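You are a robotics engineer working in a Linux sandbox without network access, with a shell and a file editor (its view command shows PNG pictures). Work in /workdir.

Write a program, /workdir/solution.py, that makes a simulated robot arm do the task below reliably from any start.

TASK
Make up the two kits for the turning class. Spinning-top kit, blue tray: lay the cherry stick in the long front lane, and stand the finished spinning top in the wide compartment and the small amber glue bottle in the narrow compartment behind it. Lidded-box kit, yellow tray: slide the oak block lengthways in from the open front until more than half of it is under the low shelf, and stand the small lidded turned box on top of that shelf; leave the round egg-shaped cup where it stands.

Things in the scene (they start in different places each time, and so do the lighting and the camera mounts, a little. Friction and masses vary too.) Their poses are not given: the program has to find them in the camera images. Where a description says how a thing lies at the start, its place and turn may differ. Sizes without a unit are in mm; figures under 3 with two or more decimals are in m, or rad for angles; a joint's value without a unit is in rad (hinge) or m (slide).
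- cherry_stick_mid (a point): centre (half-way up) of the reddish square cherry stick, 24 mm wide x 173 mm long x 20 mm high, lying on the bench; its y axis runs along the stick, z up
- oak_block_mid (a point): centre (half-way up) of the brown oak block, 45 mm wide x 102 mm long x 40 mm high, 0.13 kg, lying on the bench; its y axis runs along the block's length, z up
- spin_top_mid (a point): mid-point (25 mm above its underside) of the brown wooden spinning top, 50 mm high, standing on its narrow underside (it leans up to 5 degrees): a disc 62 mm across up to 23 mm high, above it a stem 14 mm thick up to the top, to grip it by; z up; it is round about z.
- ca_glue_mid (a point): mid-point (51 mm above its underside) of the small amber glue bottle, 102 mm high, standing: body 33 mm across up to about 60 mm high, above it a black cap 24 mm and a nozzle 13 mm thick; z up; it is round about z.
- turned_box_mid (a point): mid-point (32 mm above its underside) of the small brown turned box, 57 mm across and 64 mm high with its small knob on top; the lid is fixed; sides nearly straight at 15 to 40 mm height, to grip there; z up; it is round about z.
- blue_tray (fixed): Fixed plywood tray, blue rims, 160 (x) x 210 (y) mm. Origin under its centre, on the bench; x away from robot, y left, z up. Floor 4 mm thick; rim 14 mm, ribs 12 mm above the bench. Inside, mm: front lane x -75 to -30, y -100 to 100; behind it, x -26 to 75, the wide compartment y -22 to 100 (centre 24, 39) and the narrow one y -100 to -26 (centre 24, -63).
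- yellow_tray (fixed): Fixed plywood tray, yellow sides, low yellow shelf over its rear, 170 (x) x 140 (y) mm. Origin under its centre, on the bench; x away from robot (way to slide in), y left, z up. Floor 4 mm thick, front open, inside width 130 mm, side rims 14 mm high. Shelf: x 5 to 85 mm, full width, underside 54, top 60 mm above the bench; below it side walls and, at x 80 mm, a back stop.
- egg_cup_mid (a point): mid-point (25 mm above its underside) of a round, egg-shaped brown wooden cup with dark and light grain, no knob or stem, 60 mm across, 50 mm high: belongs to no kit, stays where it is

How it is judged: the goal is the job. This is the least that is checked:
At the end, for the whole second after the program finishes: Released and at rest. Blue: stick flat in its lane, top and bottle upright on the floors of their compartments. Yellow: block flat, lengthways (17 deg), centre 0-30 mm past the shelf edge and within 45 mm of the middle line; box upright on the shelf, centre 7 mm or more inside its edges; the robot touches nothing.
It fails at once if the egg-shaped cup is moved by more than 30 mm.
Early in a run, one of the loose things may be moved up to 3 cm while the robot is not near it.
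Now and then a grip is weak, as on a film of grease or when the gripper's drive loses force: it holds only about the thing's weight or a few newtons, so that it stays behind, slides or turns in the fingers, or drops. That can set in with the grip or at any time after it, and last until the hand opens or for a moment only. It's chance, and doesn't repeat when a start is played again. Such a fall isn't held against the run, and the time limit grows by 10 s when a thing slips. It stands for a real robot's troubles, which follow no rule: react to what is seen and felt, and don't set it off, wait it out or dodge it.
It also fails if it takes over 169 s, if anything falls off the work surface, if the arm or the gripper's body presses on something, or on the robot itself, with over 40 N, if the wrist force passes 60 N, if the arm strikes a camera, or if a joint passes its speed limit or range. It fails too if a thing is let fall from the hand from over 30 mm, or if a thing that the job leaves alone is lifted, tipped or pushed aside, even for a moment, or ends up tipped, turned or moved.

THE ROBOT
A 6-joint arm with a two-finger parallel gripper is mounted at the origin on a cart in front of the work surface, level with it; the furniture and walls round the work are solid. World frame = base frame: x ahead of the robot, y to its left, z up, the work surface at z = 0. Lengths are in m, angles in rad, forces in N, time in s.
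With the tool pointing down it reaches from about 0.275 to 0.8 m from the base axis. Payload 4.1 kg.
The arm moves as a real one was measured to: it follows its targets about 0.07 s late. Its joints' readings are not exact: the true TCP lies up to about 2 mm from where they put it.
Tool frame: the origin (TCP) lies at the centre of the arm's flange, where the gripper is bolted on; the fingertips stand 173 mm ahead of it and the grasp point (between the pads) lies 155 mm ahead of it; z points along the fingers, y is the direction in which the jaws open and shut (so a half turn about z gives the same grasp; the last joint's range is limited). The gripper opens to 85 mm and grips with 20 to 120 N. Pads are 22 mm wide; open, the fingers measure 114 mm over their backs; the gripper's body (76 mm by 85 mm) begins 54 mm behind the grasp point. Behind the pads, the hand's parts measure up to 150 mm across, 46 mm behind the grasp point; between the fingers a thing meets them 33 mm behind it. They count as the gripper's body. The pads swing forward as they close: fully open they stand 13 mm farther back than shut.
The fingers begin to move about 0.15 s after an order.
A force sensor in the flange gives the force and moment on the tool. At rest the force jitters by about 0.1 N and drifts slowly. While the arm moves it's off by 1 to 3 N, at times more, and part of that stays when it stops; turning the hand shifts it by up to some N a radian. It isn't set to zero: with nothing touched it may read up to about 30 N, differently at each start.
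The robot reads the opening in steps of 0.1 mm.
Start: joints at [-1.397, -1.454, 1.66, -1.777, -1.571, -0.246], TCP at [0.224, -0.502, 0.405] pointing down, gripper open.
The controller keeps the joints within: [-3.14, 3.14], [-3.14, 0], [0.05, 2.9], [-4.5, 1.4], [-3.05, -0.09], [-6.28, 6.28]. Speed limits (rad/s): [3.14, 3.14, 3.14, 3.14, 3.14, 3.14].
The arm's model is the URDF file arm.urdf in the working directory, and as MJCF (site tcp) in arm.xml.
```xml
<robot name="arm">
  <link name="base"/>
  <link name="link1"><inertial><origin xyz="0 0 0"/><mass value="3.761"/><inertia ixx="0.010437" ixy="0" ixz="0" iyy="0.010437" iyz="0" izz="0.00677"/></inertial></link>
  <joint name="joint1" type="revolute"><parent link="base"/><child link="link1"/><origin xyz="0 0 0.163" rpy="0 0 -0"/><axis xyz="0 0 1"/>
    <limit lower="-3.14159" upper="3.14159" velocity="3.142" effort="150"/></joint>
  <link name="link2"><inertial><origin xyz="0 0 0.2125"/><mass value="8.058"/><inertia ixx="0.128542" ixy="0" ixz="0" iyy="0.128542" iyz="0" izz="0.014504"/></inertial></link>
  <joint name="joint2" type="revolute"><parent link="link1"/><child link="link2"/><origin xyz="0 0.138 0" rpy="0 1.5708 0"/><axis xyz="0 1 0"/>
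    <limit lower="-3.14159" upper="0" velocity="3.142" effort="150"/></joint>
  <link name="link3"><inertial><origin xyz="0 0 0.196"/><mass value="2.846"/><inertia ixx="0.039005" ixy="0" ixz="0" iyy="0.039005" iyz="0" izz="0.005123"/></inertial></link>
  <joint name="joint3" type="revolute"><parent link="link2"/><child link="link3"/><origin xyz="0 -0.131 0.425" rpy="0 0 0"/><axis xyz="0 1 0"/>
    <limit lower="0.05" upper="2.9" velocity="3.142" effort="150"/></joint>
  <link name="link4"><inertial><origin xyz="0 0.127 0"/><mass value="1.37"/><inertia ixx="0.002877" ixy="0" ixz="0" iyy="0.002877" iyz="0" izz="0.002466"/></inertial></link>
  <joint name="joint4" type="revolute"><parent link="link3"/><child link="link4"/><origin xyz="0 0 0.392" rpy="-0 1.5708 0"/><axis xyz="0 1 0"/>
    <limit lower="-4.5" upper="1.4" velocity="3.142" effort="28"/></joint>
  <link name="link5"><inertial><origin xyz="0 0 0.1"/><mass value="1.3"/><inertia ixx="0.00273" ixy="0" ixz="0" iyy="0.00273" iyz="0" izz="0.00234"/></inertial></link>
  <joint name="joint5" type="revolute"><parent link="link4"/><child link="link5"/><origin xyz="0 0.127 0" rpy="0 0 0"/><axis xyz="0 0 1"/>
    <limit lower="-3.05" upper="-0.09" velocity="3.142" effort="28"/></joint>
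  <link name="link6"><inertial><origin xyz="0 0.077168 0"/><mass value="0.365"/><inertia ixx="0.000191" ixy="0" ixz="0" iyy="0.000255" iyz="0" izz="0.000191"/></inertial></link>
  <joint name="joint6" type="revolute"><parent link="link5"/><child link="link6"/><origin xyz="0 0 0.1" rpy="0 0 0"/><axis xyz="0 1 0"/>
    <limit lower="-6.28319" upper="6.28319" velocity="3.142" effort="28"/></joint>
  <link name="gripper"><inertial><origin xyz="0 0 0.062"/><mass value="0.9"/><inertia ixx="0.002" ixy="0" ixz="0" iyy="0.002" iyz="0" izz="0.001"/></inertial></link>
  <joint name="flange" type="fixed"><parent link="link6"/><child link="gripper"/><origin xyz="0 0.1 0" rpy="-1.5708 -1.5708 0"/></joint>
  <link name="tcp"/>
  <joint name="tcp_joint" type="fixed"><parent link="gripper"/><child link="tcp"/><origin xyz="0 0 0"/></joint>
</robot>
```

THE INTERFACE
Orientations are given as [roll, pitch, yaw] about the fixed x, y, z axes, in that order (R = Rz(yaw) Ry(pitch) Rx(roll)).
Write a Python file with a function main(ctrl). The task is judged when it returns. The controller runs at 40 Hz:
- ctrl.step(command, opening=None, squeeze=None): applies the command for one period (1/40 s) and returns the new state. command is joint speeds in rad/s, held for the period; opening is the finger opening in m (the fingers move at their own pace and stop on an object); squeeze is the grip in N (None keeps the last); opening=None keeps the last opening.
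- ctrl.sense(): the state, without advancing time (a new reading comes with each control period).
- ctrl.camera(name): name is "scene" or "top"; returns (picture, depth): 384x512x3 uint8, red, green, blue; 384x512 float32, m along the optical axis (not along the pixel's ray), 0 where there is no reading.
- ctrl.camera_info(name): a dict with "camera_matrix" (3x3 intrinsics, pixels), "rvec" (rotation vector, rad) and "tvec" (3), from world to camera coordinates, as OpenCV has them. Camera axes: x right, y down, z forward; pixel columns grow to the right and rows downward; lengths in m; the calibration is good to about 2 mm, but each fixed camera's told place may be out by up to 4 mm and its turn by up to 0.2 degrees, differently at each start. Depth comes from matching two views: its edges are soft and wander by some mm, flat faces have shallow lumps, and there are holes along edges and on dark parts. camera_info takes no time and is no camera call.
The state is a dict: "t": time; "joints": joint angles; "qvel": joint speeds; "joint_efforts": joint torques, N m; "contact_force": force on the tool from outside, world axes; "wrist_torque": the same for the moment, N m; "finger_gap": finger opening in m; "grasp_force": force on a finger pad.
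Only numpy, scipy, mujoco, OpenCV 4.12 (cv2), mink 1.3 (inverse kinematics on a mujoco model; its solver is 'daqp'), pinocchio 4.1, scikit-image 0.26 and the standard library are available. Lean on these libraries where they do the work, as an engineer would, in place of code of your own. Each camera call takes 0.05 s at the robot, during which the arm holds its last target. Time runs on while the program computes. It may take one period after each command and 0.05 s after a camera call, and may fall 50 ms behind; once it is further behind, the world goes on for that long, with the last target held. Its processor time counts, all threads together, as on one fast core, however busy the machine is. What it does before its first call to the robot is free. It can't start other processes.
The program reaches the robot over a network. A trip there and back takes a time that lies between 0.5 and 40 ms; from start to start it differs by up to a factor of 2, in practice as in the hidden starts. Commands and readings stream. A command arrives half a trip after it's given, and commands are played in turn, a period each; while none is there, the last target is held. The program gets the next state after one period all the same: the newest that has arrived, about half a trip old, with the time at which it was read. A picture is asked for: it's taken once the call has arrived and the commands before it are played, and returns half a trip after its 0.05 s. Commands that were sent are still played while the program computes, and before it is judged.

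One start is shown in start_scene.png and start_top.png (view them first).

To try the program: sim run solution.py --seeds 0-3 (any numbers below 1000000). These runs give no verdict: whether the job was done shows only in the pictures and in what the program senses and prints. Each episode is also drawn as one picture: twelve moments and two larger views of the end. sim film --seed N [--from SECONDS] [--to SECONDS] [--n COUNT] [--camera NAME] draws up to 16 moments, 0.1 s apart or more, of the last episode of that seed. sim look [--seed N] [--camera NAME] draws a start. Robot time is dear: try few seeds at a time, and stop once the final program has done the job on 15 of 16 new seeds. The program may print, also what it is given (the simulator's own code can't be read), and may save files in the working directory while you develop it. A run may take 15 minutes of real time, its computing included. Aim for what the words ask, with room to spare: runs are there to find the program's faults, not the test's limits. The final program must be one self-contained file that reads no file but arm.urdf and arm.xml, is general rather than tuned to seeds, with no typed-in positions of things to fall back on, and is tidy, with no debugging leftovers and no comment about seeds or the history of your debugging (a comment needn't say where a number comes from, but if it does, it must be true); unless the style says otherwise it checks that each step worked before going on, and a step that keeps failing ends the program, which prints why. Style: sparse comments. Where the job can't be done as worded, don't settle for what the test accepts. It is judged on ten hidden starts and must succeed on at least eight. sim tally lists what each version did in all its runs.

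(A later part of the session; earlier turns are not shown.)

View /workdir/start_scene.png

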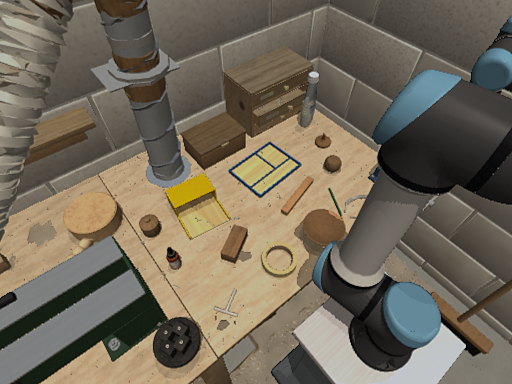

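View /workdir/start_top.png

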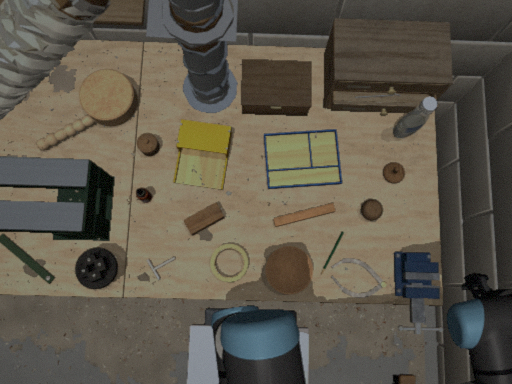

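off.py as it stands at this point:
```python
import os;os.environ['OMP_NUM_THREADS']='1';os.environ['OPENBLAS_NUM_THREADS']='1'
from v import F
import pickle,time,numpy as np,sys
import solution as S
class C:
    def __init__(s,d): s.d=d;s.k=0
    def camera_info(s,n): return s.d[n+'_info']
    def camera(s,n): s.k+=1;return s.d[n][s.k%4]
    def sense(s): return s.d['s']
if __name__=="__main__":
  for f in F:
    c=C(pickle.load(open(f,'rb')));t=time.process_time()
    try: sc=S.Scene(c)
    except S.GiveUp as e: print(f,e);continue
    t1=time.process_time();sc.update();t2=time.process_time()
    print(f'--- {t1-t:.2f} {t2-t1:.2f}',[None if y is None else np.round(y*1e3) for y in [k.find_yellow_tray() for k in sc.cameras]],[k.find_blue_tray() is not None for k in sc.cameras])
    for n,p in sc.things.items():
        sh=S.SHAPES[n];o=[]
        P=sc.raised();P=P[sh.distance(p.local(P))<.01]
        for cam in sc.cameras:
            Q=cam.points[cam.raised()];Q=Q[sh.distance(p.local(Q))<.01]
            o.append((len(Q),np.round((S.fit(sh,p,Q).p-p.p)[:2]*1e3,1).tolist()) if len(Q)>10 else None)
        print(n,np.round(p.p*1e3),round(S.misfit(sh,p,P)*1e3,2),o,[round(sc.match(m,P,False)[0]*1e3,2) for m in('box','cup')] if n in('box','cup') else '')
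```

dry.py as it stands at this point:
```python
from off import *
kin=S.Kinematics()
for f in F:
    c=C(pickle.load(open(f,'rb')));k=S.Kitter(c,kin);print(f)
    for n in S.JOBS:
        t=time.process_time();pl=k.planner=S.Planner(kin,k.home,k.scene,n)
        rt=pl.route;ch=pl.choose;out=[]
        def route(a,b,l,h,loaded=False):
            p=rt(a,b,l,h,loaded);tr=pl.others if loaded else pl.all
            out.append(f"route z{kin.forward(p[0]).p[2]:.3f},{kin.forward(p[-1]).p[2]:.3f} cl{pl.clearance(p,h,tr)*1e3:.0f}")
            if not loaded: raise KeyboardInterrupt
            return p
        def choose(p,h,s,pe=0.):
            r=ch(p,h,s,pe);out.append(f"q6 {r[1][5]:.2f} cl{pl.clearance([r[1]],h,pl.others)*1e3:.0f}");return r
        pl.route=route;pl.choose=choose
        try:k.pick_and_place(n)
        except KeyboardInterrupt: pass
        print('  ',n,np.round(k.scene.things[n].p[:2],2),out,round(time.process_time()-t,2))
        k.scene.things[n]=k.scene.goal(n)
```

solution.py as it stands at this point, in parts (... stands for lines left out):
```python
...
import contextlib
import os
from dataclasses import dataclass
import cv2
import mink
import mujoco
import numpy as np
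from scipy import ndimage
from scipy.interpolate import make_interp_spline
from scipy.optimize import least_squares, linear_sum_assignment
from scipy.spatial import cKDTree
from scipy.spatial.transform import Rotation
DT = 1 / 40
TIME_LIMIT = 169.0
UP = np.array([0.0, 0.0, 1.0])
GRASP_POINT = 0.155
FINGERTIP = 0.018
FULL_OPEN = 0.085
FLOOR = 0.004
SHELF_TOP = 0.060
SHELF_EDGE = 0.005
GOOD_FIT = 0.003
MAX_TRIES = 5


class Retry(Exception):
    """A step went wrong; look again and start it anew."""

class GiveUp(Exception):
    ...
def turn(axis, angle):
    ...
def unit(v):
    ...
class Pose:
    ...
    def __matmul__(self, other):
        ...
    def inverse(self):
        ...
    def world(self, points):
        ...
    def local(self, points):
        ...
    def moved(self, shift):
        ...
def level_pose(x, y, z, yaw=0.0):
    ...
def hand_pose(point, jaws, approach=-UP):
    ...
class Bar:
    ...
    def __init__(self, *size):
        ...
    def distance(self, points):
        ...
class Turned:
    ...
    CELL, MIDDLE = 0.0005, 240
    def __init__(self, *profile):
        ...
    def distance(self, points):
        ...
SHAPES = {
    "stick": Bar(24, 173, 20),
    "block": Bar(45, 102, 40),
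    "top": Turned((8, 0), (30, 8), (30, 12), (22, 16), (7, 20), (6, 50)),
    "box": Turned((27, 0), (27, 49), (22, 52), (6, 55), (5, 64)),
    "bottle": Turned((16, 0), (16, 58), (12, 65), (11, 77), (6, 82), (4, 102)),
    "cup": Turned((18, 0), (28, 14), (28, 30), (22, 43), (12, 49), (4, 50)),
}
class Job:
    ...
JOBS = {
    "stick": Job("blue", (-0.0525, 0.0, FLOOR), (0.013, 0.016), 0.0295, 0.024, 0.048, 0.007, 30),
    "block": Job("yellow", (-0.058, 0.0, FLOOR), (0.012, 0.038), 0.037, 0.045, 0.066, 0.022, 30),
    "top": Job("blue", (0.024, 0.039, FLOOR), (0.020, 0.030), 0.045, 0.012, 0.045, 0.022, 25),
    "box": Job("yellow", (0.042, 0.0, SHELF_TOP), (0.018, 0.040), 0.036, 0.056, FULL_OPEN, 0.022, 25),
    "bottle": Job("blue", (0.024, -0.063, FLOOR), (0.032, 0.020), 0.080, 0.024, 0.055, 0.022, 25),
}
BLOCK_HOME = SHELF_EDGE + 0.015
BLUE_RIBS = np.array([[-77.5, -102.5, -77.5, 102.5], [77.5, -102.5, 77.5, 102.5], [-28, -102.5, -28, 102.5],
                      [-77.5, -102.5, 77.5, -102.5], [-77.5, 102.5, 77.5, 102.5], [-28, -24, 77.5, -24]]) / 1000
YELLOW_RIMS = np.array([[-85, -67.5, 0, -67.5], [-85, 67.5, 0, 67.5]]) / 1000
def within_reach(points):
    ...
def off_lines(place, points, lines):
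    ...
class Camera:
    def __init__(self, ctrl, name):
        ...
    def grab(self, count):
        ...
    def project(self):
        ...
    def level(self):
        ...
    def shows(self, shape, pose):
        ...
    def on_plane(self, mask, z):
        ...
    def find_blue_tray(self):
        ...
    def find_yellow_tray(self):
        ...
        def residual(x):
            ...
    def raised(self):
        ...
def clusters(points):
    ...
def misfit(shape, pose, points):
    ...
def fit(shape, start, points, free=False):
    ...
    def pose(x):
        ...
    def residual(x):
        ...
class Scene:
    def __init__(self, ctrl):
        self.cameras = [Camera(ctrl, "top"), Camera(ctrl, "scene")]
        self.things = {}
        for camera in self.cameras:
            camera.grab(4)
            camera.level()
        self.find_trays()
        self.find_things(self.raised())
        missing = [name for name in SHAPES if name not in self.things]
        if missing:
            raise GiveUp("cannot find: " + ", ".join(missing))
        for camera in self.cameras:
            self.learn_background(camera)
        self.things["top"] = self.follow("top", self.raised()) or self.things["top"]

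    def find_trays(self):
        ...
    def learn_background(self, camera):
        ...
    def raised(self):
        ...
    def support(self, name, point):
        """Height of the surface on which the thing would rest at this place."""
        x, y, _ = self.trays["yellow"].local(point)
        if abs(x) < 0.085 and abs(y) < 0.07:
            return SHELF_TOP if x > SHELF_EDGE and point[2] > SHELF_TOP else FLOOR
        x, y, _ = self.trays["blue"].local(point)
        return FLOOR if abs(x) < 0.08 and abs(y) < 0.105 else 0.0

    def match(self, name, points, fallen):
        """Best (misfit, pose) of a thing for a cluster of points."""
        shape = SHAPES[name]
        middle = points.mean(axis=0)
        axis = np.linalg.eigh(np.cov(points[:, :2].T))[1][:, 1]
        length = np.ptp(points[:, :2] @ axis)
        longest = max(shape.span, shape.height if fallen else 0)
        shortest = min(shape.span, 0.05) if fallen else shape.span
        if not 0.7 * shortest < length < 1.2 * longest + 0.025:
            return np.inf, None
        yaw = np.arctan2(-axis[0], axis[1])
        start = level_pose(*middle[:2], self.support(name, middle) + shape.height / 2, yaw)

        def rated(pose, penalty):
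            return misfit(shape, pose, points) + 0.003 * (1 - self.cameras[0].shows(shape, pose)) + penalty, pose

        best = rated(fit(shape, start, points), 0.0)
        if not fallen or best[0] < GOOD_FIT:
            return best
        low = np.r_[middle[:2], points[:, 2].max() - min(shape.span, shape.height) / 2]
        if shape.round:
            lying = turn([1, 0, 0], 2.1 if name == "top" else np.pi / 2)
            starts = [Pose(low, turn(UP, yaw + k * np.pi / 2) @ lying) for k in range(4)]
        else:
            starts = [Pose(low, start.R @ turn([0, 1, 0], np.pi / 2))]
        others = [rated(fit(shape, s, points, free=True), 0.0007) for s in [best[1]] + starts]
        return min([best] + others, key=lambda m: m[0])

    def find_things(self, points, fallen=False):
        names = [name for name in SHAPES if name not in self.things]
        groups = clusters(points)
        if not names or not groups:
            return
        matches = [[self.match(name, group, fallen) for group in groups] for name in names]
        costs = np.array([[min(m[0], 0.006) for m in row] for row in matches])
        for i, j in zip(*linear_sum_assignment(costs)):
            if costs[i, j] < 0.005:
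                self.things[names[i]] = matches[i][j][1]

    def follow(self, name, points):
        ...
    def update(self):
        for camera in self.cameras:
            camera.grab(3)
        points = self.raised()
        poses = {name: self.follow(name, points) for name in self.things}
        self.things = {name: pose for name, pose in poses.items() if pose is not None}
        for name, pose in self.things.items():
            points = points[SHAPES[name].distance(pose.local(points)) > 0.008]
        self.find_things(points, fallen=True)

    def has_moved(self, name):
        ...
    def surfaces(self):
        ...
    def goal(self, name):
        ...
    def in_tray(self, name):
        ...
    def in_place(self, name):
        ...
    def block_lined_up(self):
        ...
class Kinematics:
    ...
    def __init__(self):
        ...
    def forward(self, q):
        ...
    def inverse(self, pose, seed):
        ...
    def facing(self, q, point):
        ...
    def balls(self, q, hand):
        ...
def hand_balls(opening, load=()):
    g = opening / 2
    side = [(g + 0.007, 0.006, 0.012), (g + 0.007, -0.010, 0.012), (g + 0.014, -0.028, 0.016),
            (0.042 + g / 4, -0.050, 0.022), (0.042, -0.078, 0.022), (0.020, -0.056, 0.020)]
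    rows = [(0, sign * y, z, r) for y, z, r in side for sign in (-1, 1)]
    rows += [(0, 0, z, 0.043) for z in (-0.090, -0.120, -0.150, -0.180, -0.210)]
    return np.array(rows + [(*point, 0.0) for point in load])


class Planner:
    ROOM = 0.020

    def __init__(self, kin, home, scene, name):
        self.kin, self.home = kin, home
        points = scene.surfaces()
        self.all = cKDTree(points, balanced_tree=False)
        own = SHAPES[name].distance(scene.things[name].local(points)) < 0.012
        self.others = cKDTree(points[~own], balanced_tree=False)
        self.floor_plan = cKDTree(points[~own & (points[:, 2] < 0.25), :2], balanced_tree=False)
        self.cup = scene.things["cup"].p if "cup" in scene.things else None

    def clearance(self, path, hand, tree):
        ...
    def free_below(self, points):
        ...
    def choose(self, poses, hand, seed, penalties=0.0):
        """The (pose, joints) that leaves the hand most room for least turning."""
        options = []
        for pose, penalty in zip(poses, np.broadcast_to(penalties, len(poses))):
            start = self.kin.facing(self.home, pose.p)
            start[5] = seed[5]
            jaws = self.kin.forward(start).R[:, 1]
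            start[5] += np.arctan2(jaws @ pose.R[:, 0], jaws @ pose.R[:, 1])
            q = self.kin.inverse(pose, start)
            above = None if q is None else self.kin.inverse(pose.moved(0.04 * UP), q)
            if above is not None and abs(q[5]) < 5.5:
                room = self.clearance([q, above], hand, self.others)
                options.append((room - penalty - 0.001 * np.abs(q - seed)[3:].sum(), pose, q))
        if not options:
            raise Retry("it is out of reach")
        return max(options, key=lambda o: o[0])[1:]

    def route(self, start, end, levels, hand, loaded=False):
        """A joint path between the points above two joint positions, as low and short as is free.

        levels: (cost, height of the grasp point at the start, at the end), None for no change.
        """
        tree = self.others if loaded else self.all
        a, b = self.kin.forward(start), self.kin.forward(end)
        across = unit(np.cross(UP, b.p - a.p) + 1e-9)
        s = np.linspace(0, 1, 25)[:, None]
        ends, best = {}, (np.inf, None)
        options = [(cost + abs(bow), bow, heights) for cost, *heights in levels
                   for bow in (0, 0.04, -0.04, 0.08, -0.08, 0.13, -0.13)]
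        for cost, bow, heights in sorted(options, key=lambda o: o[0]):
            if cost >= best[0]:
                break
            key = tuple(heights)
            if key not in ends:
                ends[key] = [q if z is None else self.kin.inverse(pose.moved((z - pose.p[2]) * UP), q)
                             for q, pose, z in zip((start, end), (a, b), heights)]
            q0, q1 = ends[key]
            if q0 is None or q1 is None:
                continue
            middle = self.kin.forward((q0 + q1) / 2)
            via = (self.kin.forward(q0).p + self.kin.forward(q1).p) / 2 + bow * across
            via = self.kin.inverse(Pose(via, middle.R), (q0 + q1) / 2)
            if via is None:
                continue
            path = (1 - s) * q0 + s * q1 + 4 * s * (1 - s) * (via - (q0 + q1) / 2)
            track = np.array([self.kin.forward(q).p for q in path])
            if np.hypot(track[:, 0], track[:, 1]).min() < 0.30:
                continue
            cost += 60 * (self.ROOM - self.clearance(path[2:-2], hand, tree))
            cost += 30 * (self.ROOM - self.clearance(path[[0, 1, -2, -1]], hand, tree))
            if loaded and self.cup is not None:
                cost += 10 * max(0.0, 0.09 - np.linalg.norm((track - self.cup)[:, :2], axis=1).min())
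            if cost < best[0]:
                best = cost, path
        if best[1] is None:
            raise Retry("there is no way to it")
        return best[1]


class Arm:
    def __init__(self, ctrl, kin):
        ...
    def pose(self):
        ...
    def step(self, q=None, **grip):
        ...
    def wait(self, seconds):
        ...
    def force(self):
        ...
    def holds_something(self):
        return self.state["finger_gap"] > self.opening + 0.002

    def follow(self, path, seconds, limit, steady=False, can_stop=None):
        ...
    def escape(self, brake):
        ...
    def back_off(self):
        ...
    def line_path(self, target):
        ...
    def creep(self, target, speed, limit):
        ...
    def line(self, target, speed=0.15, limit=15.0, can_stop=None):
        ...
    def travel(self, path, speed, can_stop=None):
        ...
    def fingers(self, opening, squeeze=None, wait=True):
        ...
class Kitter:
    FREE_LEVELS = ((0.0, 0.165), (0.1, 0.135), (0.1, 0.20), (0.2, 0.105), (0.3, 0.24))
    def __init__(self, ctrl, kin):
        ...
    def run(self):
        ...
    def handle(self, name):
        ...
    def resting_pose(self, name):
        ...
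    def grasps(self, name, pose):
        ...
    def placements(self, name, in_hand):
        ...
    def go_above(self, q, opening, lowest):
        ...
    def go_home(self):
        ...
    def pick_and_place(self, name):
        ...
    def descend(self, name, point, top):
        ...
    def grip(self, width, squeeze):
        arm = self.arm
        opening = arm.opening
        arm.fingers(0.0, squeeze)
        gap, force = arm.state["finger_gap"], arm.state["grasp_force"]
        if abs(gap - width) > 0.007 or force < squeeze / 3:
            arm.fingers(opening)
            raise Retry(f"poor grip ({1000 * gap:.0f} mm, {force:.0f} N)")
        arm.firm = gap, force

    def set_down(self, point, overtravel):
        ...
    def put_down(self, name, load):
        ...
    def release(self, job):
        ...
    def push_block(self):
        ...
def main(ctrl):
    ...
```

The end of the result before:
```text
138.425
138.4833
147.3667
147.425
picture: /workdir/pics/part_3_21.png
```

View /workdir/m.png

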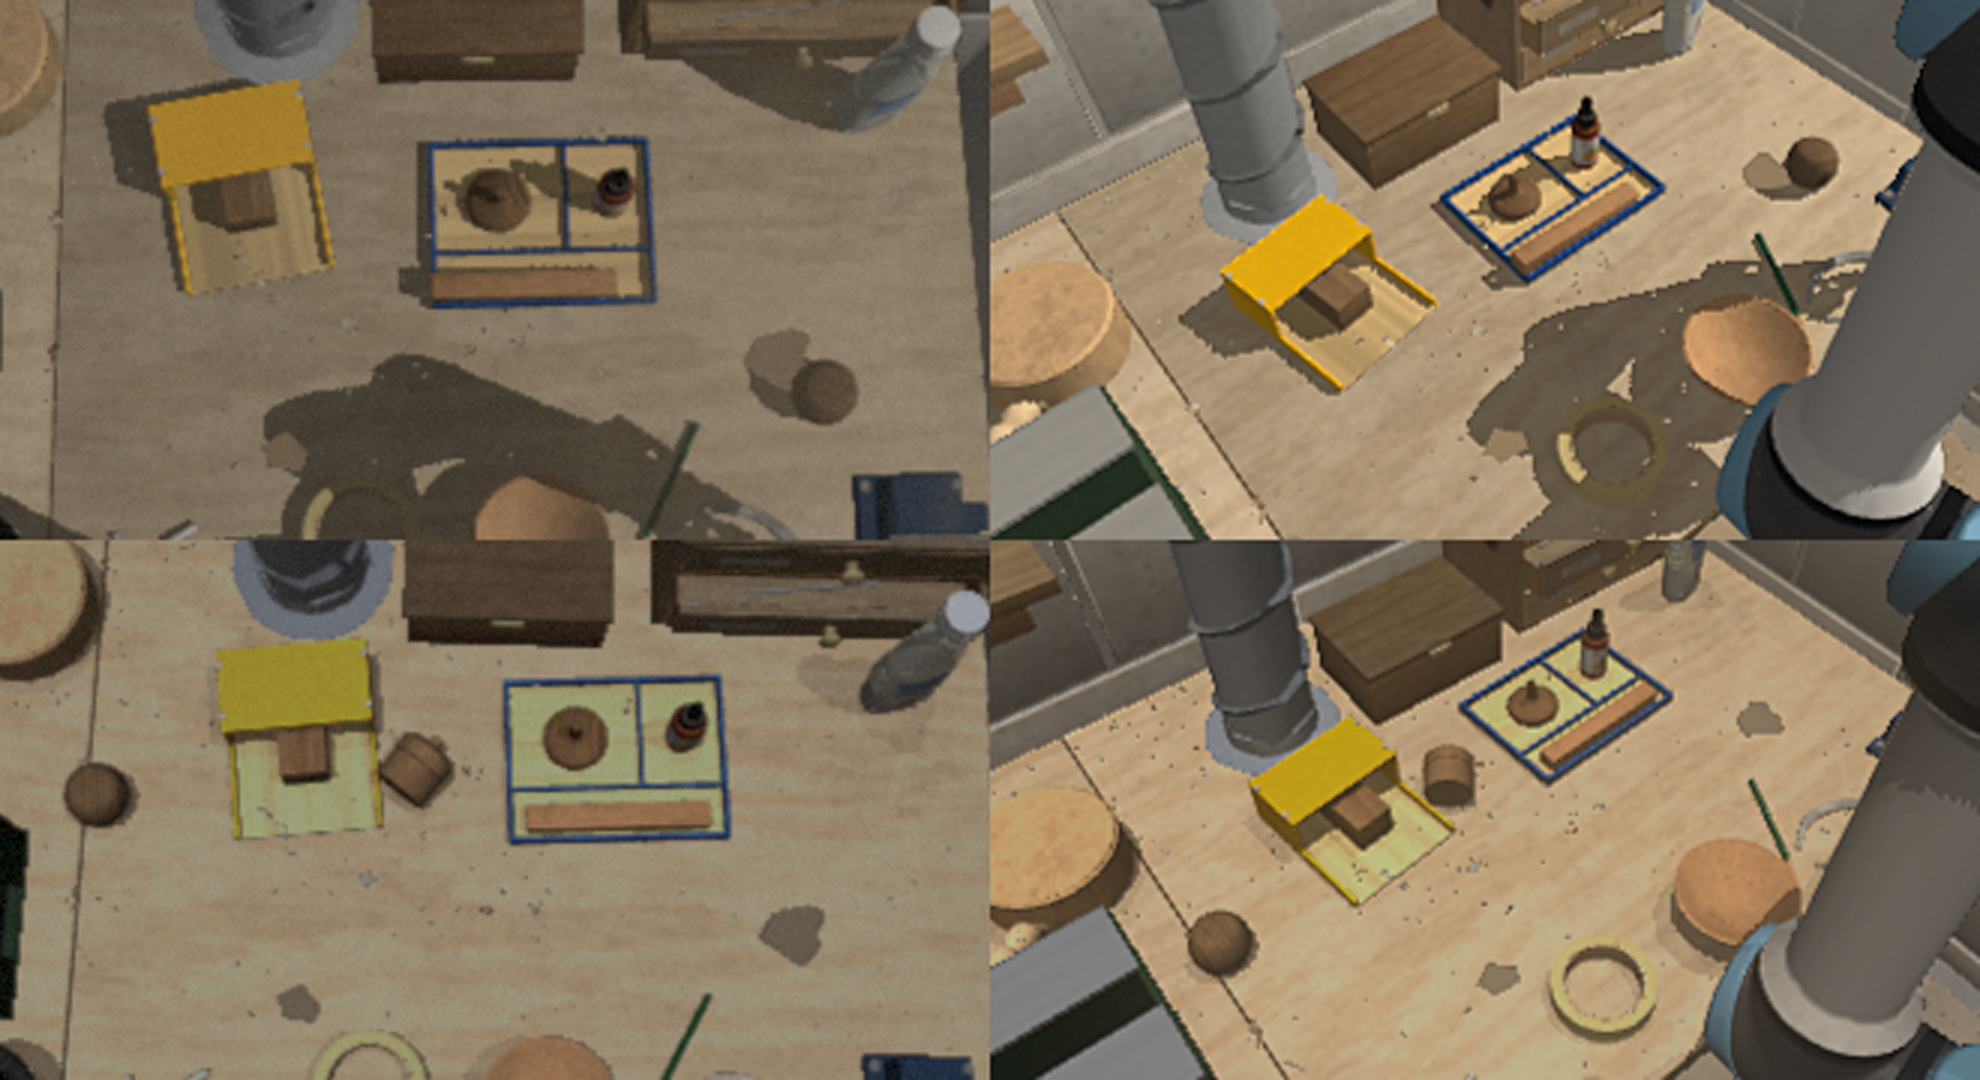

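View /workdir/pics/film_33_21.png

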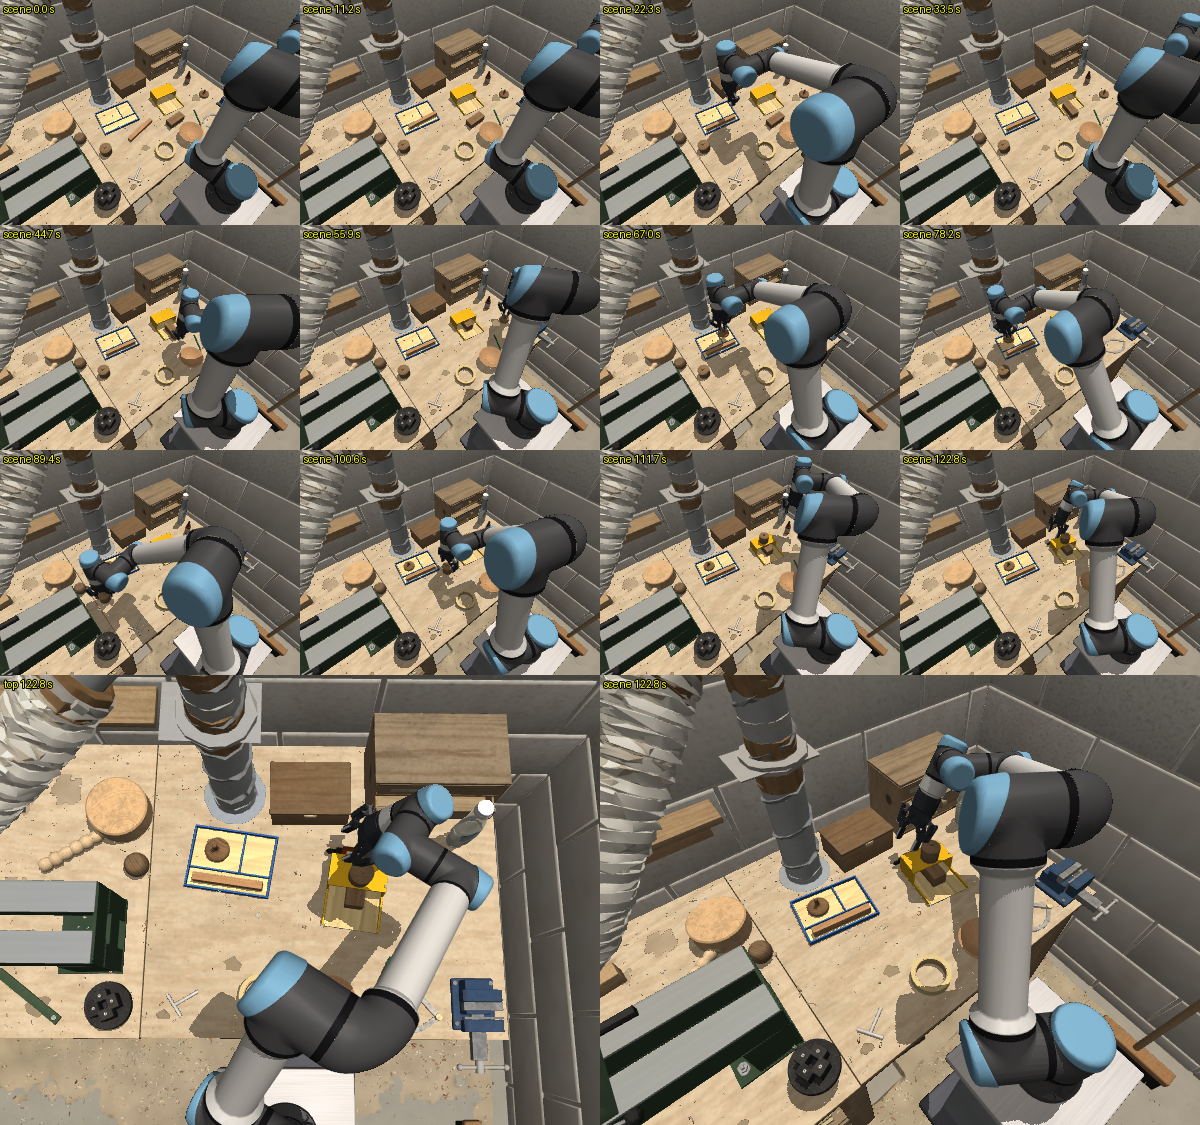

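```bash
cd /workdir; python3 - <<'E'
s=open('solution.py').read()
def rep(a,b):
    global s
    assert s.count(a)==1,(s.count(a),a)
    s=s.replace(a,b)
def between(a,b,new):
    global s
    i=s.index(a);j=s.index(b,i);s=s[:i]+new+s[j:]
rep("GOOD_FIT = 0.003","GOOD_FIT = 0.002")
between("    def match(","    def find_things",'''    def match(self, name, points, expected=None):
        """Best (cost, pose) of a thing for a cluster of points. Once it has been seen, it may have toppled."""
        shape = SHAPES[name]
        middle = points.mean(axis=0)
        axis = np.linalg.eigh(np.cov(points[:, :2].T))[1][:, 1]
        length = np.ptp(points[:, :2] @ axis)
        shortest, longest = (min(shape.span, 0.05), max(shape.span, shape.height)) if expected else [shape.span] * 2
        if not 0.7 * shortest < length < 1.2 * longest + 0.025:
            return np.inf, None

        def rated(start, free):
            pose = fit(shape, start, points, free)
            unseen = 1 - max(camera.shows(shape, pose) for camera in self.cameras[:2 if expected else 1])
            return misfit(shape, pose, points) + 0.002 * unseen + 0.0004 * free, pose

        yaw = np.arctan2(-axis[0], axis[1])
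        standing = level_pose(*middle[:2], self.support(name, middle) + shape.height / 2, yaw)
        options = [rated(standing, False)]
        if expected:
            if np.linalg.norm(expected.p - middle) < 0.06:
                options.append(rated(expected, False))
            options.append(rated(options[0][1], True))
            low = np.r_[middle[:2], points[:, 2].max() - min(shape.span, shape.height) / 2]
            if shape.round:
                lying = turn([1, 0, 0], 2.1 if name == "top" else np.pi / 2)
                options += [rated(Pose(low, turn(UP, yaw + k * np.pi / 4) @ lying), True) for k in range(8)]
            else:
                options.append(rated(Pose(low, standing.R @ turn([0, 1, 0], np.pi / 2)), True))
        return min(options, key=lambda option: option[0])

''')
rep("def find_things(self, points, fallen=False):","def find_things(self, points):")
rep("self.match(name, group, fallen)","self.match(name, group, self.expected.get(name))")
rep("        self.things = {}\n","        self.things, self.expected = {}, {}\n")
rep("self.find_things(points, fallen=True)","self.find_things(points)")
rep('''        poses = {name: self.follow''','''        self.expected.update(self.things)
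        poses = {name: self.follow''')
rep('''        return self.state["finger_gap"] > self.opening + 0.002''','''        return self.state["finger_gap"] > self.opening + 0.002 or self.state["grasp_force"] > 0.5''')
rep('''        arm.firm = gap, force
''','''        # A thing that lies against a rim cannot centre itself in the jaws: give way to it.
        for _ in range(3):
            jaws = arm.pose.R[:, 1]
            push = (arm.force() - arm.unloaded) @ jaws
            if abs(push) < 6.0:
                break
            arm.line(arm.pose.p + np.clip(push / 8000, -0.003, 0.003) * jaws)
            arm.wait(0.1)
        arm.firm = gap, force
''')
between("            above = None if q is None","    def route(",'''            if q is None or abs(q[5]) > 5.5:
                continue
            descent = [q] + [self.kin.inverse(pose.moved(rise * UP), q) for rise in (0.03, 0.06)]
            if all(joints is not None for joints in descent):
                room = self.clearance(descent, hand, self.others)
                if room > self.TIGHTEST:
                    options.append((room - penalty - 0.001 * np.abs(q - seed)[3:].sum(), pose, q))
        if not options:
            raise Retry("the hand has no room there")
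        return max(options, key=lambda o: o[0])[1:]

''')
rep('''    ROOM = 0.020
''','''    ROOM = 0.020
    TIGHTEST = -0.009     # the balls stand out beyond the parts that they cover
''')
rep('''        self.cup = scene''','''        self.walls = cKDTree(points[~own & (points[:, 2] > 0.03) & (points[:, 2] < 0.25), :2], balanced_tree=False)
        self.cup = scene''')
rep("for bow in (0, 0.04, -0.04, 0.08, -0.08, 0.13, -0.13)]","for bow in (0, 0.04, -0.04, 0.08, -0.08, 0.13, -0.13, 0.18, -0.18)]")
rep('''            if loaded and self.cup is not None:
                cost += 10 * max(0.0, 0.09 - np.linalg.norm((track - self.cup)[:, :2], axis=1).min())
''','''            if loaded:
                cost += self.drop_risk(track)
''')
rep('''    def route(self''','''    def drop_risk(self, track):
        """A cost for carrying over places where a fall would do harm or leave the thing hard to get."""
        risk = 15 * np.maximum(0.07 - self.walls.query(track[:, :2], distance_upper_bound=0.07)[0], 0).mean()
        if self.cup is not None:
            risk += 10 * max(0.0, 0.09 - np.linalg.norm((track - self.cup)[:, :2], axis=1).min())
        return risk

    def route(self''')
open('solution.py','w').write(s)
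E
cat > rp.py <<'E'
from off import *
class R:
    def __init__(s,d): s.d=d;s.fr=d['fr'];s.i=0
    def camera_info(s,n): return s.d['info'][n]
    def camera(s,n):
        f=s.fr[s.i];s.i+=1;assert f[1]==n;return f[2],f[3].astype(np.float32)/1e4
    def sense(s): return s.d['log'][0][0]
def looks(fr): return [i for i in range(8,len(fr)-5) if [x[1] for x in fr[i:i+6]]==['top']*3+['scene']*3]
if __name__=="__main__":
  for f in sys.argv[1:]:
    d=pickle.load(open(f,'rb'));c=R(d);k=S.Kitter(c,S.Kinematics());sc=k.scene
    for n in('stick','block'): sc.things[n]=sc.goal(n)
    sc.things['block']=sc.trays['yellow']@S.level_pose(.02,0,.024,-np.pi/2)
    for i in looks(d['fr']):
        c.i=i;t=time.process_time();sc.update();t=time.process_time()-t;P=sc.raised()
        print(round(d['fr'][i][0]),f'{t:.2f}s',[(n,np.round(p.p*1e3).astype(int).tolist(),np.round(p.R[:,2],2).tolist(),round(float(S.misfit(S.SHAPES[n],p,P[S.SHAPES[n].distance(p.local(P))<.01]))*1e3,1)) for n,p in sc.things.items() if n!='cup'])
    if 'box' in sc.things:
        sh=S.SHAPES['box'];p=sc.things['box'];Q=P[sh.distance(p.local(P))<.01]
        for a in range(8):
            q=S.fit(sh,S.Pose(p.p,S.turn(S.UP,a*np.pi/4)@S.turn([1,0,0],np.pi/2)),Q,True);print(np.round(q.R[:,2],2),np.round(q.p*1e3),round(S.misfit(sh,q,Q)*1e3,2))
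        q=S.fit(sh,S.level_pose(*p.p[:2],.032),Q);print('up',S.misfit(sh,q,Q))
E
python3 rp.py data/r_366461000500.pkl data/r_359144008117.pkl; python3 dry.py | grep -v data | cut -c1-150 | head -60
```

```text
92 0.91s [('stick', [571, -167, 14], [0.0, 0.0, 1.0], 1.3), ('block', [645, 137, 24], [0.0, 0.0, 1.0], 1.6), ('bottle', [438, 286, 51], [0.0, 0.0, 1.0], 1.4), ('top', [645, -127, 29], [0.0, 0.0, 1.0], 1.5), ('box', [626, 27, 27], [0.8, -0.6, 0.07], 1.3)]
102 0.10s [('stick', [571, -168, 14], [0.0, 0.0, 1.0], 1.4), ('block', [645, 136, 24], [0.0, 0.0, 1.0], 1.7), ('bottle', [438, 286, 51], [0.0, 0.0, 1.0], 1.3), ('top', [649, -124, 29], [0.07, 0.09, 0.99], 1.5), ('box', [621, 25, 27], [0.83, -0.56, 0.07], 1.4)]
115 0.22s [('stick', [571, -167, 14], [0.0, 0.0, 1.0], 1.3), ('block', [645, 137, 24], [0.0, 0.0, 1.0], 1.7), ('top', [648, -124, 28], [0.07, 0.05, 1.0], 1.4), ('box', [621, 26, 27], [0.81, -0.58, 0.07], 1.4), ('bottle', [576, -41, 51], [0.0, 0.0, 1.0], 1.6)]
128 0.23s [('stick', [571, -168, 14], [0.0, 0.0, 1.0], 1.3), ('block', [646, 136, 24], [0.0, 0.0, 1.0], 1.6), ('top', [649, -122, 29], [0.06, 0.15, 0.99], 1.4), ('box', [621, 26, 27], [0.82, -0.57, 0.07], 1.4), ('bottle', [652, -226, 51], [0.04, -0.03, 1.0], 1.7)]
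138 0.07s [('stick', [571, -168, 14], [0.0, 0.0, 1.0], 1.2), ('block', [644, 136, 24], [0.0, 0.0, 1.0], 1.7), ('top', [649, -123, 29], [0.08, 0.08, 0.99], 1.4), ('box', [618, 26, 27], [0.84, -0.53, 0.07], 1.5), ('bottle', [653, -225, 51], [0.04, -0.02, 1.0], 1.5)]
147 0.07s [('stick', [571, -168, 14], [0.0, 0.0, 1.0], 1.3), ('block', [645, 135, 24], [0.0, 0.0, 1.0], 1.7), ('top', [649, -124, 29], [0.06, 0.09, 0.99], 1.5), ('box', [613, 25, 27], [0.85, -0.52, 0.07], 1.4), ('bottle', [653, -225, 51], [0.04, -0.02, 1.0], 1.7)]
[-0.44 -0.74 -0.5 ] [602.  22.  23.] 2.64
[ 0.85 -0.52  0.06] [613.  25.  27.] 1.39
[ 0.85 -0.52  0.06] [613.  25.  27.] 1.39
[0.27 0.56 0.78] [607.  30.  29.] 2.44
[-0.86  0.5  -0.06] [604.  31.  26.] 1.45
[-0.86  0.5  -0.06] [604.  30.  26.] 1.44
[-0.86  0.5  -0.06] [604.  31.  26.] 1.44
[-0.5  -0.67  0.55] [605.  27.  28.] 2.48
up 0.0024144007522366533
93 0.82s [('block', [650, 164, 24], [0.0, 0.0, 1.0], 1.5), ('stick', [538, -97, 18], [0.02, -0.06, 1.0], 1.3), ('top', [623, -76, 29], [0.0, 0.0, 1.0], 1.8), ('bottle', [378, 211, 51], [0.0, 0.0, 1.0], 1.0)]
93 0.07s [('block', [650, 164, 24], [0.0, 0.0, 1.0], 1.5), ('stick', [538, -98, 18], [0.02, -0.06, 1.0], 1.4), ('top', [624, -74, 28], [0.05, 0.08, 1.0], 1.5), ('bottle', [378, 211, 51], [0.0, 0.0, 1.0], 1.0)]
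94 0.06s [('block', [650, 164, 24], [0.0, 0.0, 1.0], 1.6), ('stick', [538, -99, 18], [0.02, -0.06, 1.0], 1.4), ('top', [622, -73, 27], [0.0, 0.09, 1.0], 1.5), ('bottle', [378, 210, 51], [0.0, 0.0, 1.0], 1.0)]
107 0.33s [('block', [650, 163, 24], [0.0, 0.0, 1.0], 1.5), ('stick', [538, -98, 18], [0.02, -0.06, 1.0], 1.4), ('top', [623, -73, 28], [-0.01, 0.09, 1.0], 1.6), ('bottle', [594, -202, 23], [0.0, -1.0, 0.07], 1.9)]
122 0.25s [('block', [650, 163, 24], [0.0, 0.0, 1.0], 1.6), ('stick', [538, -97, 18], [0.03, -0.06, 1.0], 1.4), ('top', [622, -73, 28], [-0.02, 0.1, 1.0], 1.5), ('bottle', [620, -182, 55], [0.0, 0.0, 1.0], 1.2)]
130 0.06s [('block', [651, 163, 24], [0.0, 0.0, 1.0], 1.5), ('stick', [538, -97, 18], [0.03, -0.06, 1.0], 1.3), ('top', [623, -74, 28], [0.02, 0.09, 1.0], 1.6), ('bottle', [620, -181, 55], [0.0, 0.0, 1.0], 1.2)]
138 0.07s [('block', [650, 163, 24], [0.0, 0.0, 1.0], 1.6), ('stick', [538, -97, 18], [0.02, -0.06, 1.0], 1.4), ('top', [622, -72, 28], [-0.02, 0.12, 0.99], 1.6), ('bottle', [620, -182, 55], [0.0, 0.0, 1.0], 1.5)]
   stick [ 0.46 -0.18] ['q6 1.12 cl20', 'q6 1.00 cl5', 'route z0.067,0.067 cl20', 'route z0.250,0.165 cl20'] 0.1
   block [0.48 0.13] ['q6 1.37 cl20', 'q6 0.07 cl16', 'route z0.075,0.075 cl20', 'route z0.250,0.165 cl20'] 0.13
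   top [ 0.59 -0.39] ['q6 0.27 cl20', 'q6 0.24 cl20', 'route z0.083,0.083 cl20', 'route z0.250,0.165 cl20'] 0.24
   box [ 0.4  -0.33] ['q6 0.09 cl20', 'q6 0.01 cl16', 'route z0.074,0.121 cl16', 'route z0.250,0.165 cl20'] 0.88
   bottle [0.58 0.3 ] ['q6 1.31 cl20', 'q6 1.41 cl20', 'route z0.145,0.145 cl20', 'route z0.250,0.165 cl20'] 0.92
   stick [0.45 0.09] ['q6 1.51 cl20', 'q6 1.07 cl3', 'route z0.067,0.067 cl20', 'route z0.250,0.165 cl20'] 0.1
   block [ 0.41 -0.1 ] ['q6 0.94 cl5', 'q6 0.21 cl16', 'route z0.122,0.122 cl20', 'route z0.250,0.165 cl20'] 0.25
   top [ 0.44 -0.32] ['q6 0.17 cl20', 'q6 0.17 cl20', 'route z0.095,0.095 cl20', 'route z0.250,0.165 cl20'] 0.18
   box [0.48 0.28] ['q6 1.33 cl20', 'q6 1.35 cl18', 'route z0.074,0.121 cl13', 'route z0.250,0.165 cl20'] 1.01
   bottle [ 0.57 -0.37] ['q6 0.27 cl20', 'q6 0.29 cl20', 'route z0.118,0.118 cl20', 'route z0.250,0.165 cl20'] 0.21
   stick [0.43 0.09] ['q6 1.44 cl15', 'q6 1.70 cl4', 'route z0.067,0.067 cl20', 'route z0.250,0.165 cl20'] 0.1
   block [ 0.44 -0.18] ['q6 0.36 cl20', 'q6 -0.60 cl20', 'route z0.075,0.075 cl20', 'route z0.250,0.165 cl20'] 0.09
   top [0.63 0.27] ['q6 1.26 cl20', 'q6 1.31 cl20', 'route z0.083,0.083 cl20', 'route z0.250,0.165 cl20'] 0.18
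   box [ 0.55 -0.35] ['q6 0.27 cl20', 'q6 0.88 cl20', 'route z0.121,0.121 cl20', 'route z0.250,0.165 cl20'] 0.75
   bottle [ 0.39 -0.32] ['q6 0.08 cl20', 'q6 0.09 cl20', 'route z0.145,0.145 cl20', 'route z0.250,0.165 cl20'] 0.73
   stick [ 0.45 -0.11] ['q6 1.16 cl20', 'q6 1.78 cl4', 'route z0.094,0.094 cl20', 'route z0.250,0.165 cl20'] 0.33
   block [0.46 0.07] ['q6 0.82 cl20', 'q6 -0.21 cl16', 'route z0.075,0.075 cl20', 'route z0.250,0.165 cl20'] 0.16
   top [ 0.51 -0.29] ['q6 0.30 cl20', 'q6 0.36 cl20', 'route z0.110,0.110 cl20', 'route z0.250,0.165 cl20'] 0.95
   box [0.58 0.33] ['q6 1.37 cl20', 'q6 1.24 cl20', 'route z0.086,0.121 cl20', 'route z0.250,0.165 cl20'] 1.2
   bottle [ 0.6  -0.39] ['q6 0.28 cl20', 'q6 0.20 cl20', 'route z0.145,0.145 cl20', 'route z0.250,0.165 cl20'] 1.32
   stick [ 0.47 -0.11] ['q6 1.34 cl20', 'q6 1.76 cl4', 'route z0.067,0.067 cl20', 'route z0.250,0.165 cl20'] 0.13
   block [0.43 0.06] ['q6 1.07 cl12', 'q6 -0.33 cl16', 'route z0.087,0.087 cl18', 'route z0.250,0.165 cl20'] 0.19
   top [ 0.45 -0.34] ['q6 0.17 cl20', 'q6 0.08 cl20', 'route z0.110,0.110 cl20', 'route z0.250,0.165 cl20'] 0.62
   box [0.41 0.34] ['q6 1.74 cl14', 'q6 1.69 cl19', 'route z0.146,0.146 cl20', 'route z0.250,0.165 cl20'] 0.81
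   bottle [0.6  0.31] ['q6 1.32 cl20', 'q6 1.23 cl20', 'route z0.130,0.130 cl20', 'route z0.250,0.165 cl20'] 0.37
   stick [0.49 0.06] ['q6 1.52 cl20', 'q6 1.14 cl4', 'route z0.067,0.067 cl20', 'route z0.250,0.165 cl20'] 0.12
   block [ 0.44 -0.1 ] ['q6 1.02 cl20', 'q6 0.19 cl18', 'route z0.122,0.122 cl20', 'route z0.250,0.165 cl20'] 0.23
   top [0.37 0.32] ['q6 1.74 cl20', 'q6 1.73 cl20', 'route z0.095,0.095 cl20', 'route z0.250,0.165 cl20'] 0.27
   box [0.59 0.35] ['q6 1.39 cl20', 'q6 1.54 cl19', 'route z0.061,0.121 cl20', 'route z0.250,0.165 cl20'] 0.98
   bottle [ 0.44 -0.31] ['q6 0.19 cl20', 'q6 0.27 cl20', 'route z0.130,0.130 cl20', 'route z0.250,0.165 cl20'] 0.22
   stick [ 0.46 -0.11] ['q6 1.57 cl20', 'q6 1.58 cl4', 'route z0.067,0.067 cl20', 'route z0.250,0.165 cl20'] 0.13
   block [0.47 0.08] ['q6 1.48 cl20', 'q6 2.70 cl20', 'route z0.122,0.122 cl20', 'route z0.250,0.165 cl20'] 0.21
   top [0.41 0.3 ] ['q6 1.41 cl20', 'q6 1.33 cl20', 'route z0.095,0.095 cl20', 'route z0.250,0.165 cl20'] 0.27
   box [0.57 0.3 ] ['q6 1.58 cl20', 'q6 1.13 cl18', 'route z0.101,0.121 cl20', 'route z0.250,0.165 cl20'] 0.82
   bottle [ 0.41 -0.41] ['q6 0.03 cl20', 'q6 0.13 cl20', 'route z0.130,0.130 cl20', 'route z0.250,0.165 cl20'] 0.41
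   stick [0.43 0.11] ['q6 1.68 cl20', 'q6 1.32 cl5', 'route z0.067,0.067 cl20', 'route z0.250,0.165 cl20'] 0.1
   block [ 0.43 -0.17] ['q6 0.33 cl20', 'q6 -0.07 cl20', 'route z0.122,0.122 cl20', 'route z0.250,0.165 cl20'] 0.22
   top [0.4  0.24] ['q6 1.55 cl20', 'q6 1.58 cl20', 'route z0.095,0.095 cl20', 'route z0.250,0.165 cl20'] 0.34
   box [0.58 0.32] ['q6 1.34 cl20', 'q6 1.88 cl19', 'route z0.121,0.121 cl20', 'route z0.250,0.165 cl20'] 1.04
   bottle [ 0.43 -0.34] ['q6 0.12 cl20', 'q6 0.11 cl20', 'route z0.118,0.118 cl20', 'route z0.250,0.165 cl20'] 0.26
   stick [ 0.44 -0.13] ['q6 1.15 cl20', 'q6 1.66 cl4', 'route z0.067,0.067 cl20', 'route z0.250,0.165 cl20'] 0.13
   block [0.45 0.06] ['q6 1.61 cl20', 'q6 2.51 cl20', 'route z0.122,0.122 cl20', 'route z0.250,0.165 cl20'] 0.2
   top [0.63 0.28] ['q6 1.27 cl20', 'q6 1.32 cl20', 'route z0.083,0.083 cl20', 'route z0.250,0.165 cl20'] 0.2
   box [ 0.45 -0.4 ] ['q6 0.09 cl20', 'q6 1.41 cl19', 'route z0.101,0.121 cl20', 'route z0.250,0.165 cl20'] 0.68
   bottle [ 0.64 -0.29] ['q6 0.43 cl20', 'q6 0.37 cl20', 'route z0.130,0.130 cl20', 'route z0.250,0.165 cl20'] 0.65
   stick [0.46 0.12] ['q6 1.95 cl20', 'q6 1.55 cl3', 'route z0.067,0.067 cl20', 'route z0.250,0.165 cl20'] 0.1
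   block [ 0.42 -0.14] ['q6 0.85 cl19', 'q6 -0.42 cl20', 'route z0.075,0.075 cl20', 'route z0.250,0.165 cl20'] 0.09
   top [ 0.55 -0.37] ['q6 0.26 cl20', 'q6 0.14 cl20', 'route z0.110,0.110 cl20', 'route z0.250,0.165 cl20'] 0.87
   box [ 0.41 -0.35] ['q6 0.36 cl20', 'q6 1.18 cl20', 'route z0.121,0.121 cl20', 'route z0.250,0.165 cl20'] 0.74
   bottle [0.61 0.38] ['q6 1.42 cl20', 'q6 1.30 cl20', 'route z0.130,0.130 cl20', 'route z0.250,0.165 cl6'] 0.57
   stick [ 0.48 -0.19] ['q6 1.33 cl20', 'q6 1.06 cl4', 'route z0.067,0.067 cl20', 'route z0.250,0.165 cl20'] 0.09
   block [0.47 0.05] ['q6 1.47 cl20', 'q6 2.97 cl17', 'route z0.075,0.075 cl20', 'route z0.250,0.165 cl20'] 0.09
   top [ 0.52 -0.31] ['q6 0.02 cl20', 'q6 -0.03 cl20', 'route z0.095,0.095 cl20', 'route z0.250,0.165 cl20'] 0.29
   box [ 0.6  -0.33] ['q6 0.35 cl20', 'q6 0.78 cl19', 'route z0.061,0.121 cl20', 'route z0.250,0.165 cl20'] 0.85
   bottle [0.42 0.28] ['q6 1.36 cl20', 'q6 1.40 cl20', 'route z0.145,0.145 cl20', 'route z0.250,0.165 cl20'] 0.71
   stick [ 0.43 -0.16] ['q6 0.99 cl20', 'q6 1.66 cl3', 'route z0.067,0.067 cl20', 'route z0.250,0.165 cl20'] 0.19
   block [0.42 0.02] ['q6 1.24 cl20', 'q6 2.75 cl19', 'route z0.122,0.122 cl20', 'route z0.250,0.165 cl20'] 0.21
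   top [ 0.53 -0.29] ['q6 0.32 cl20', 'q6 0.23 cl20', 'route z0.110,0.110 cl20', 'route z0.250,0.165 cl20'] 0.78
   box [ 0.46 -0.35] ['q6 0.42 cl20', 'q6 0.84 cl20', 'route z0.121,0.121 cl20', 'route z0.250,0.165 cl20'] 0.77
   bottle [0.61 0.32] ['q6 1.33 cl20', 'q6 1.38 cl20', 'route z0.130,0.130 cl20', 'route z0.250,0.165 cl20'] 0.4
```

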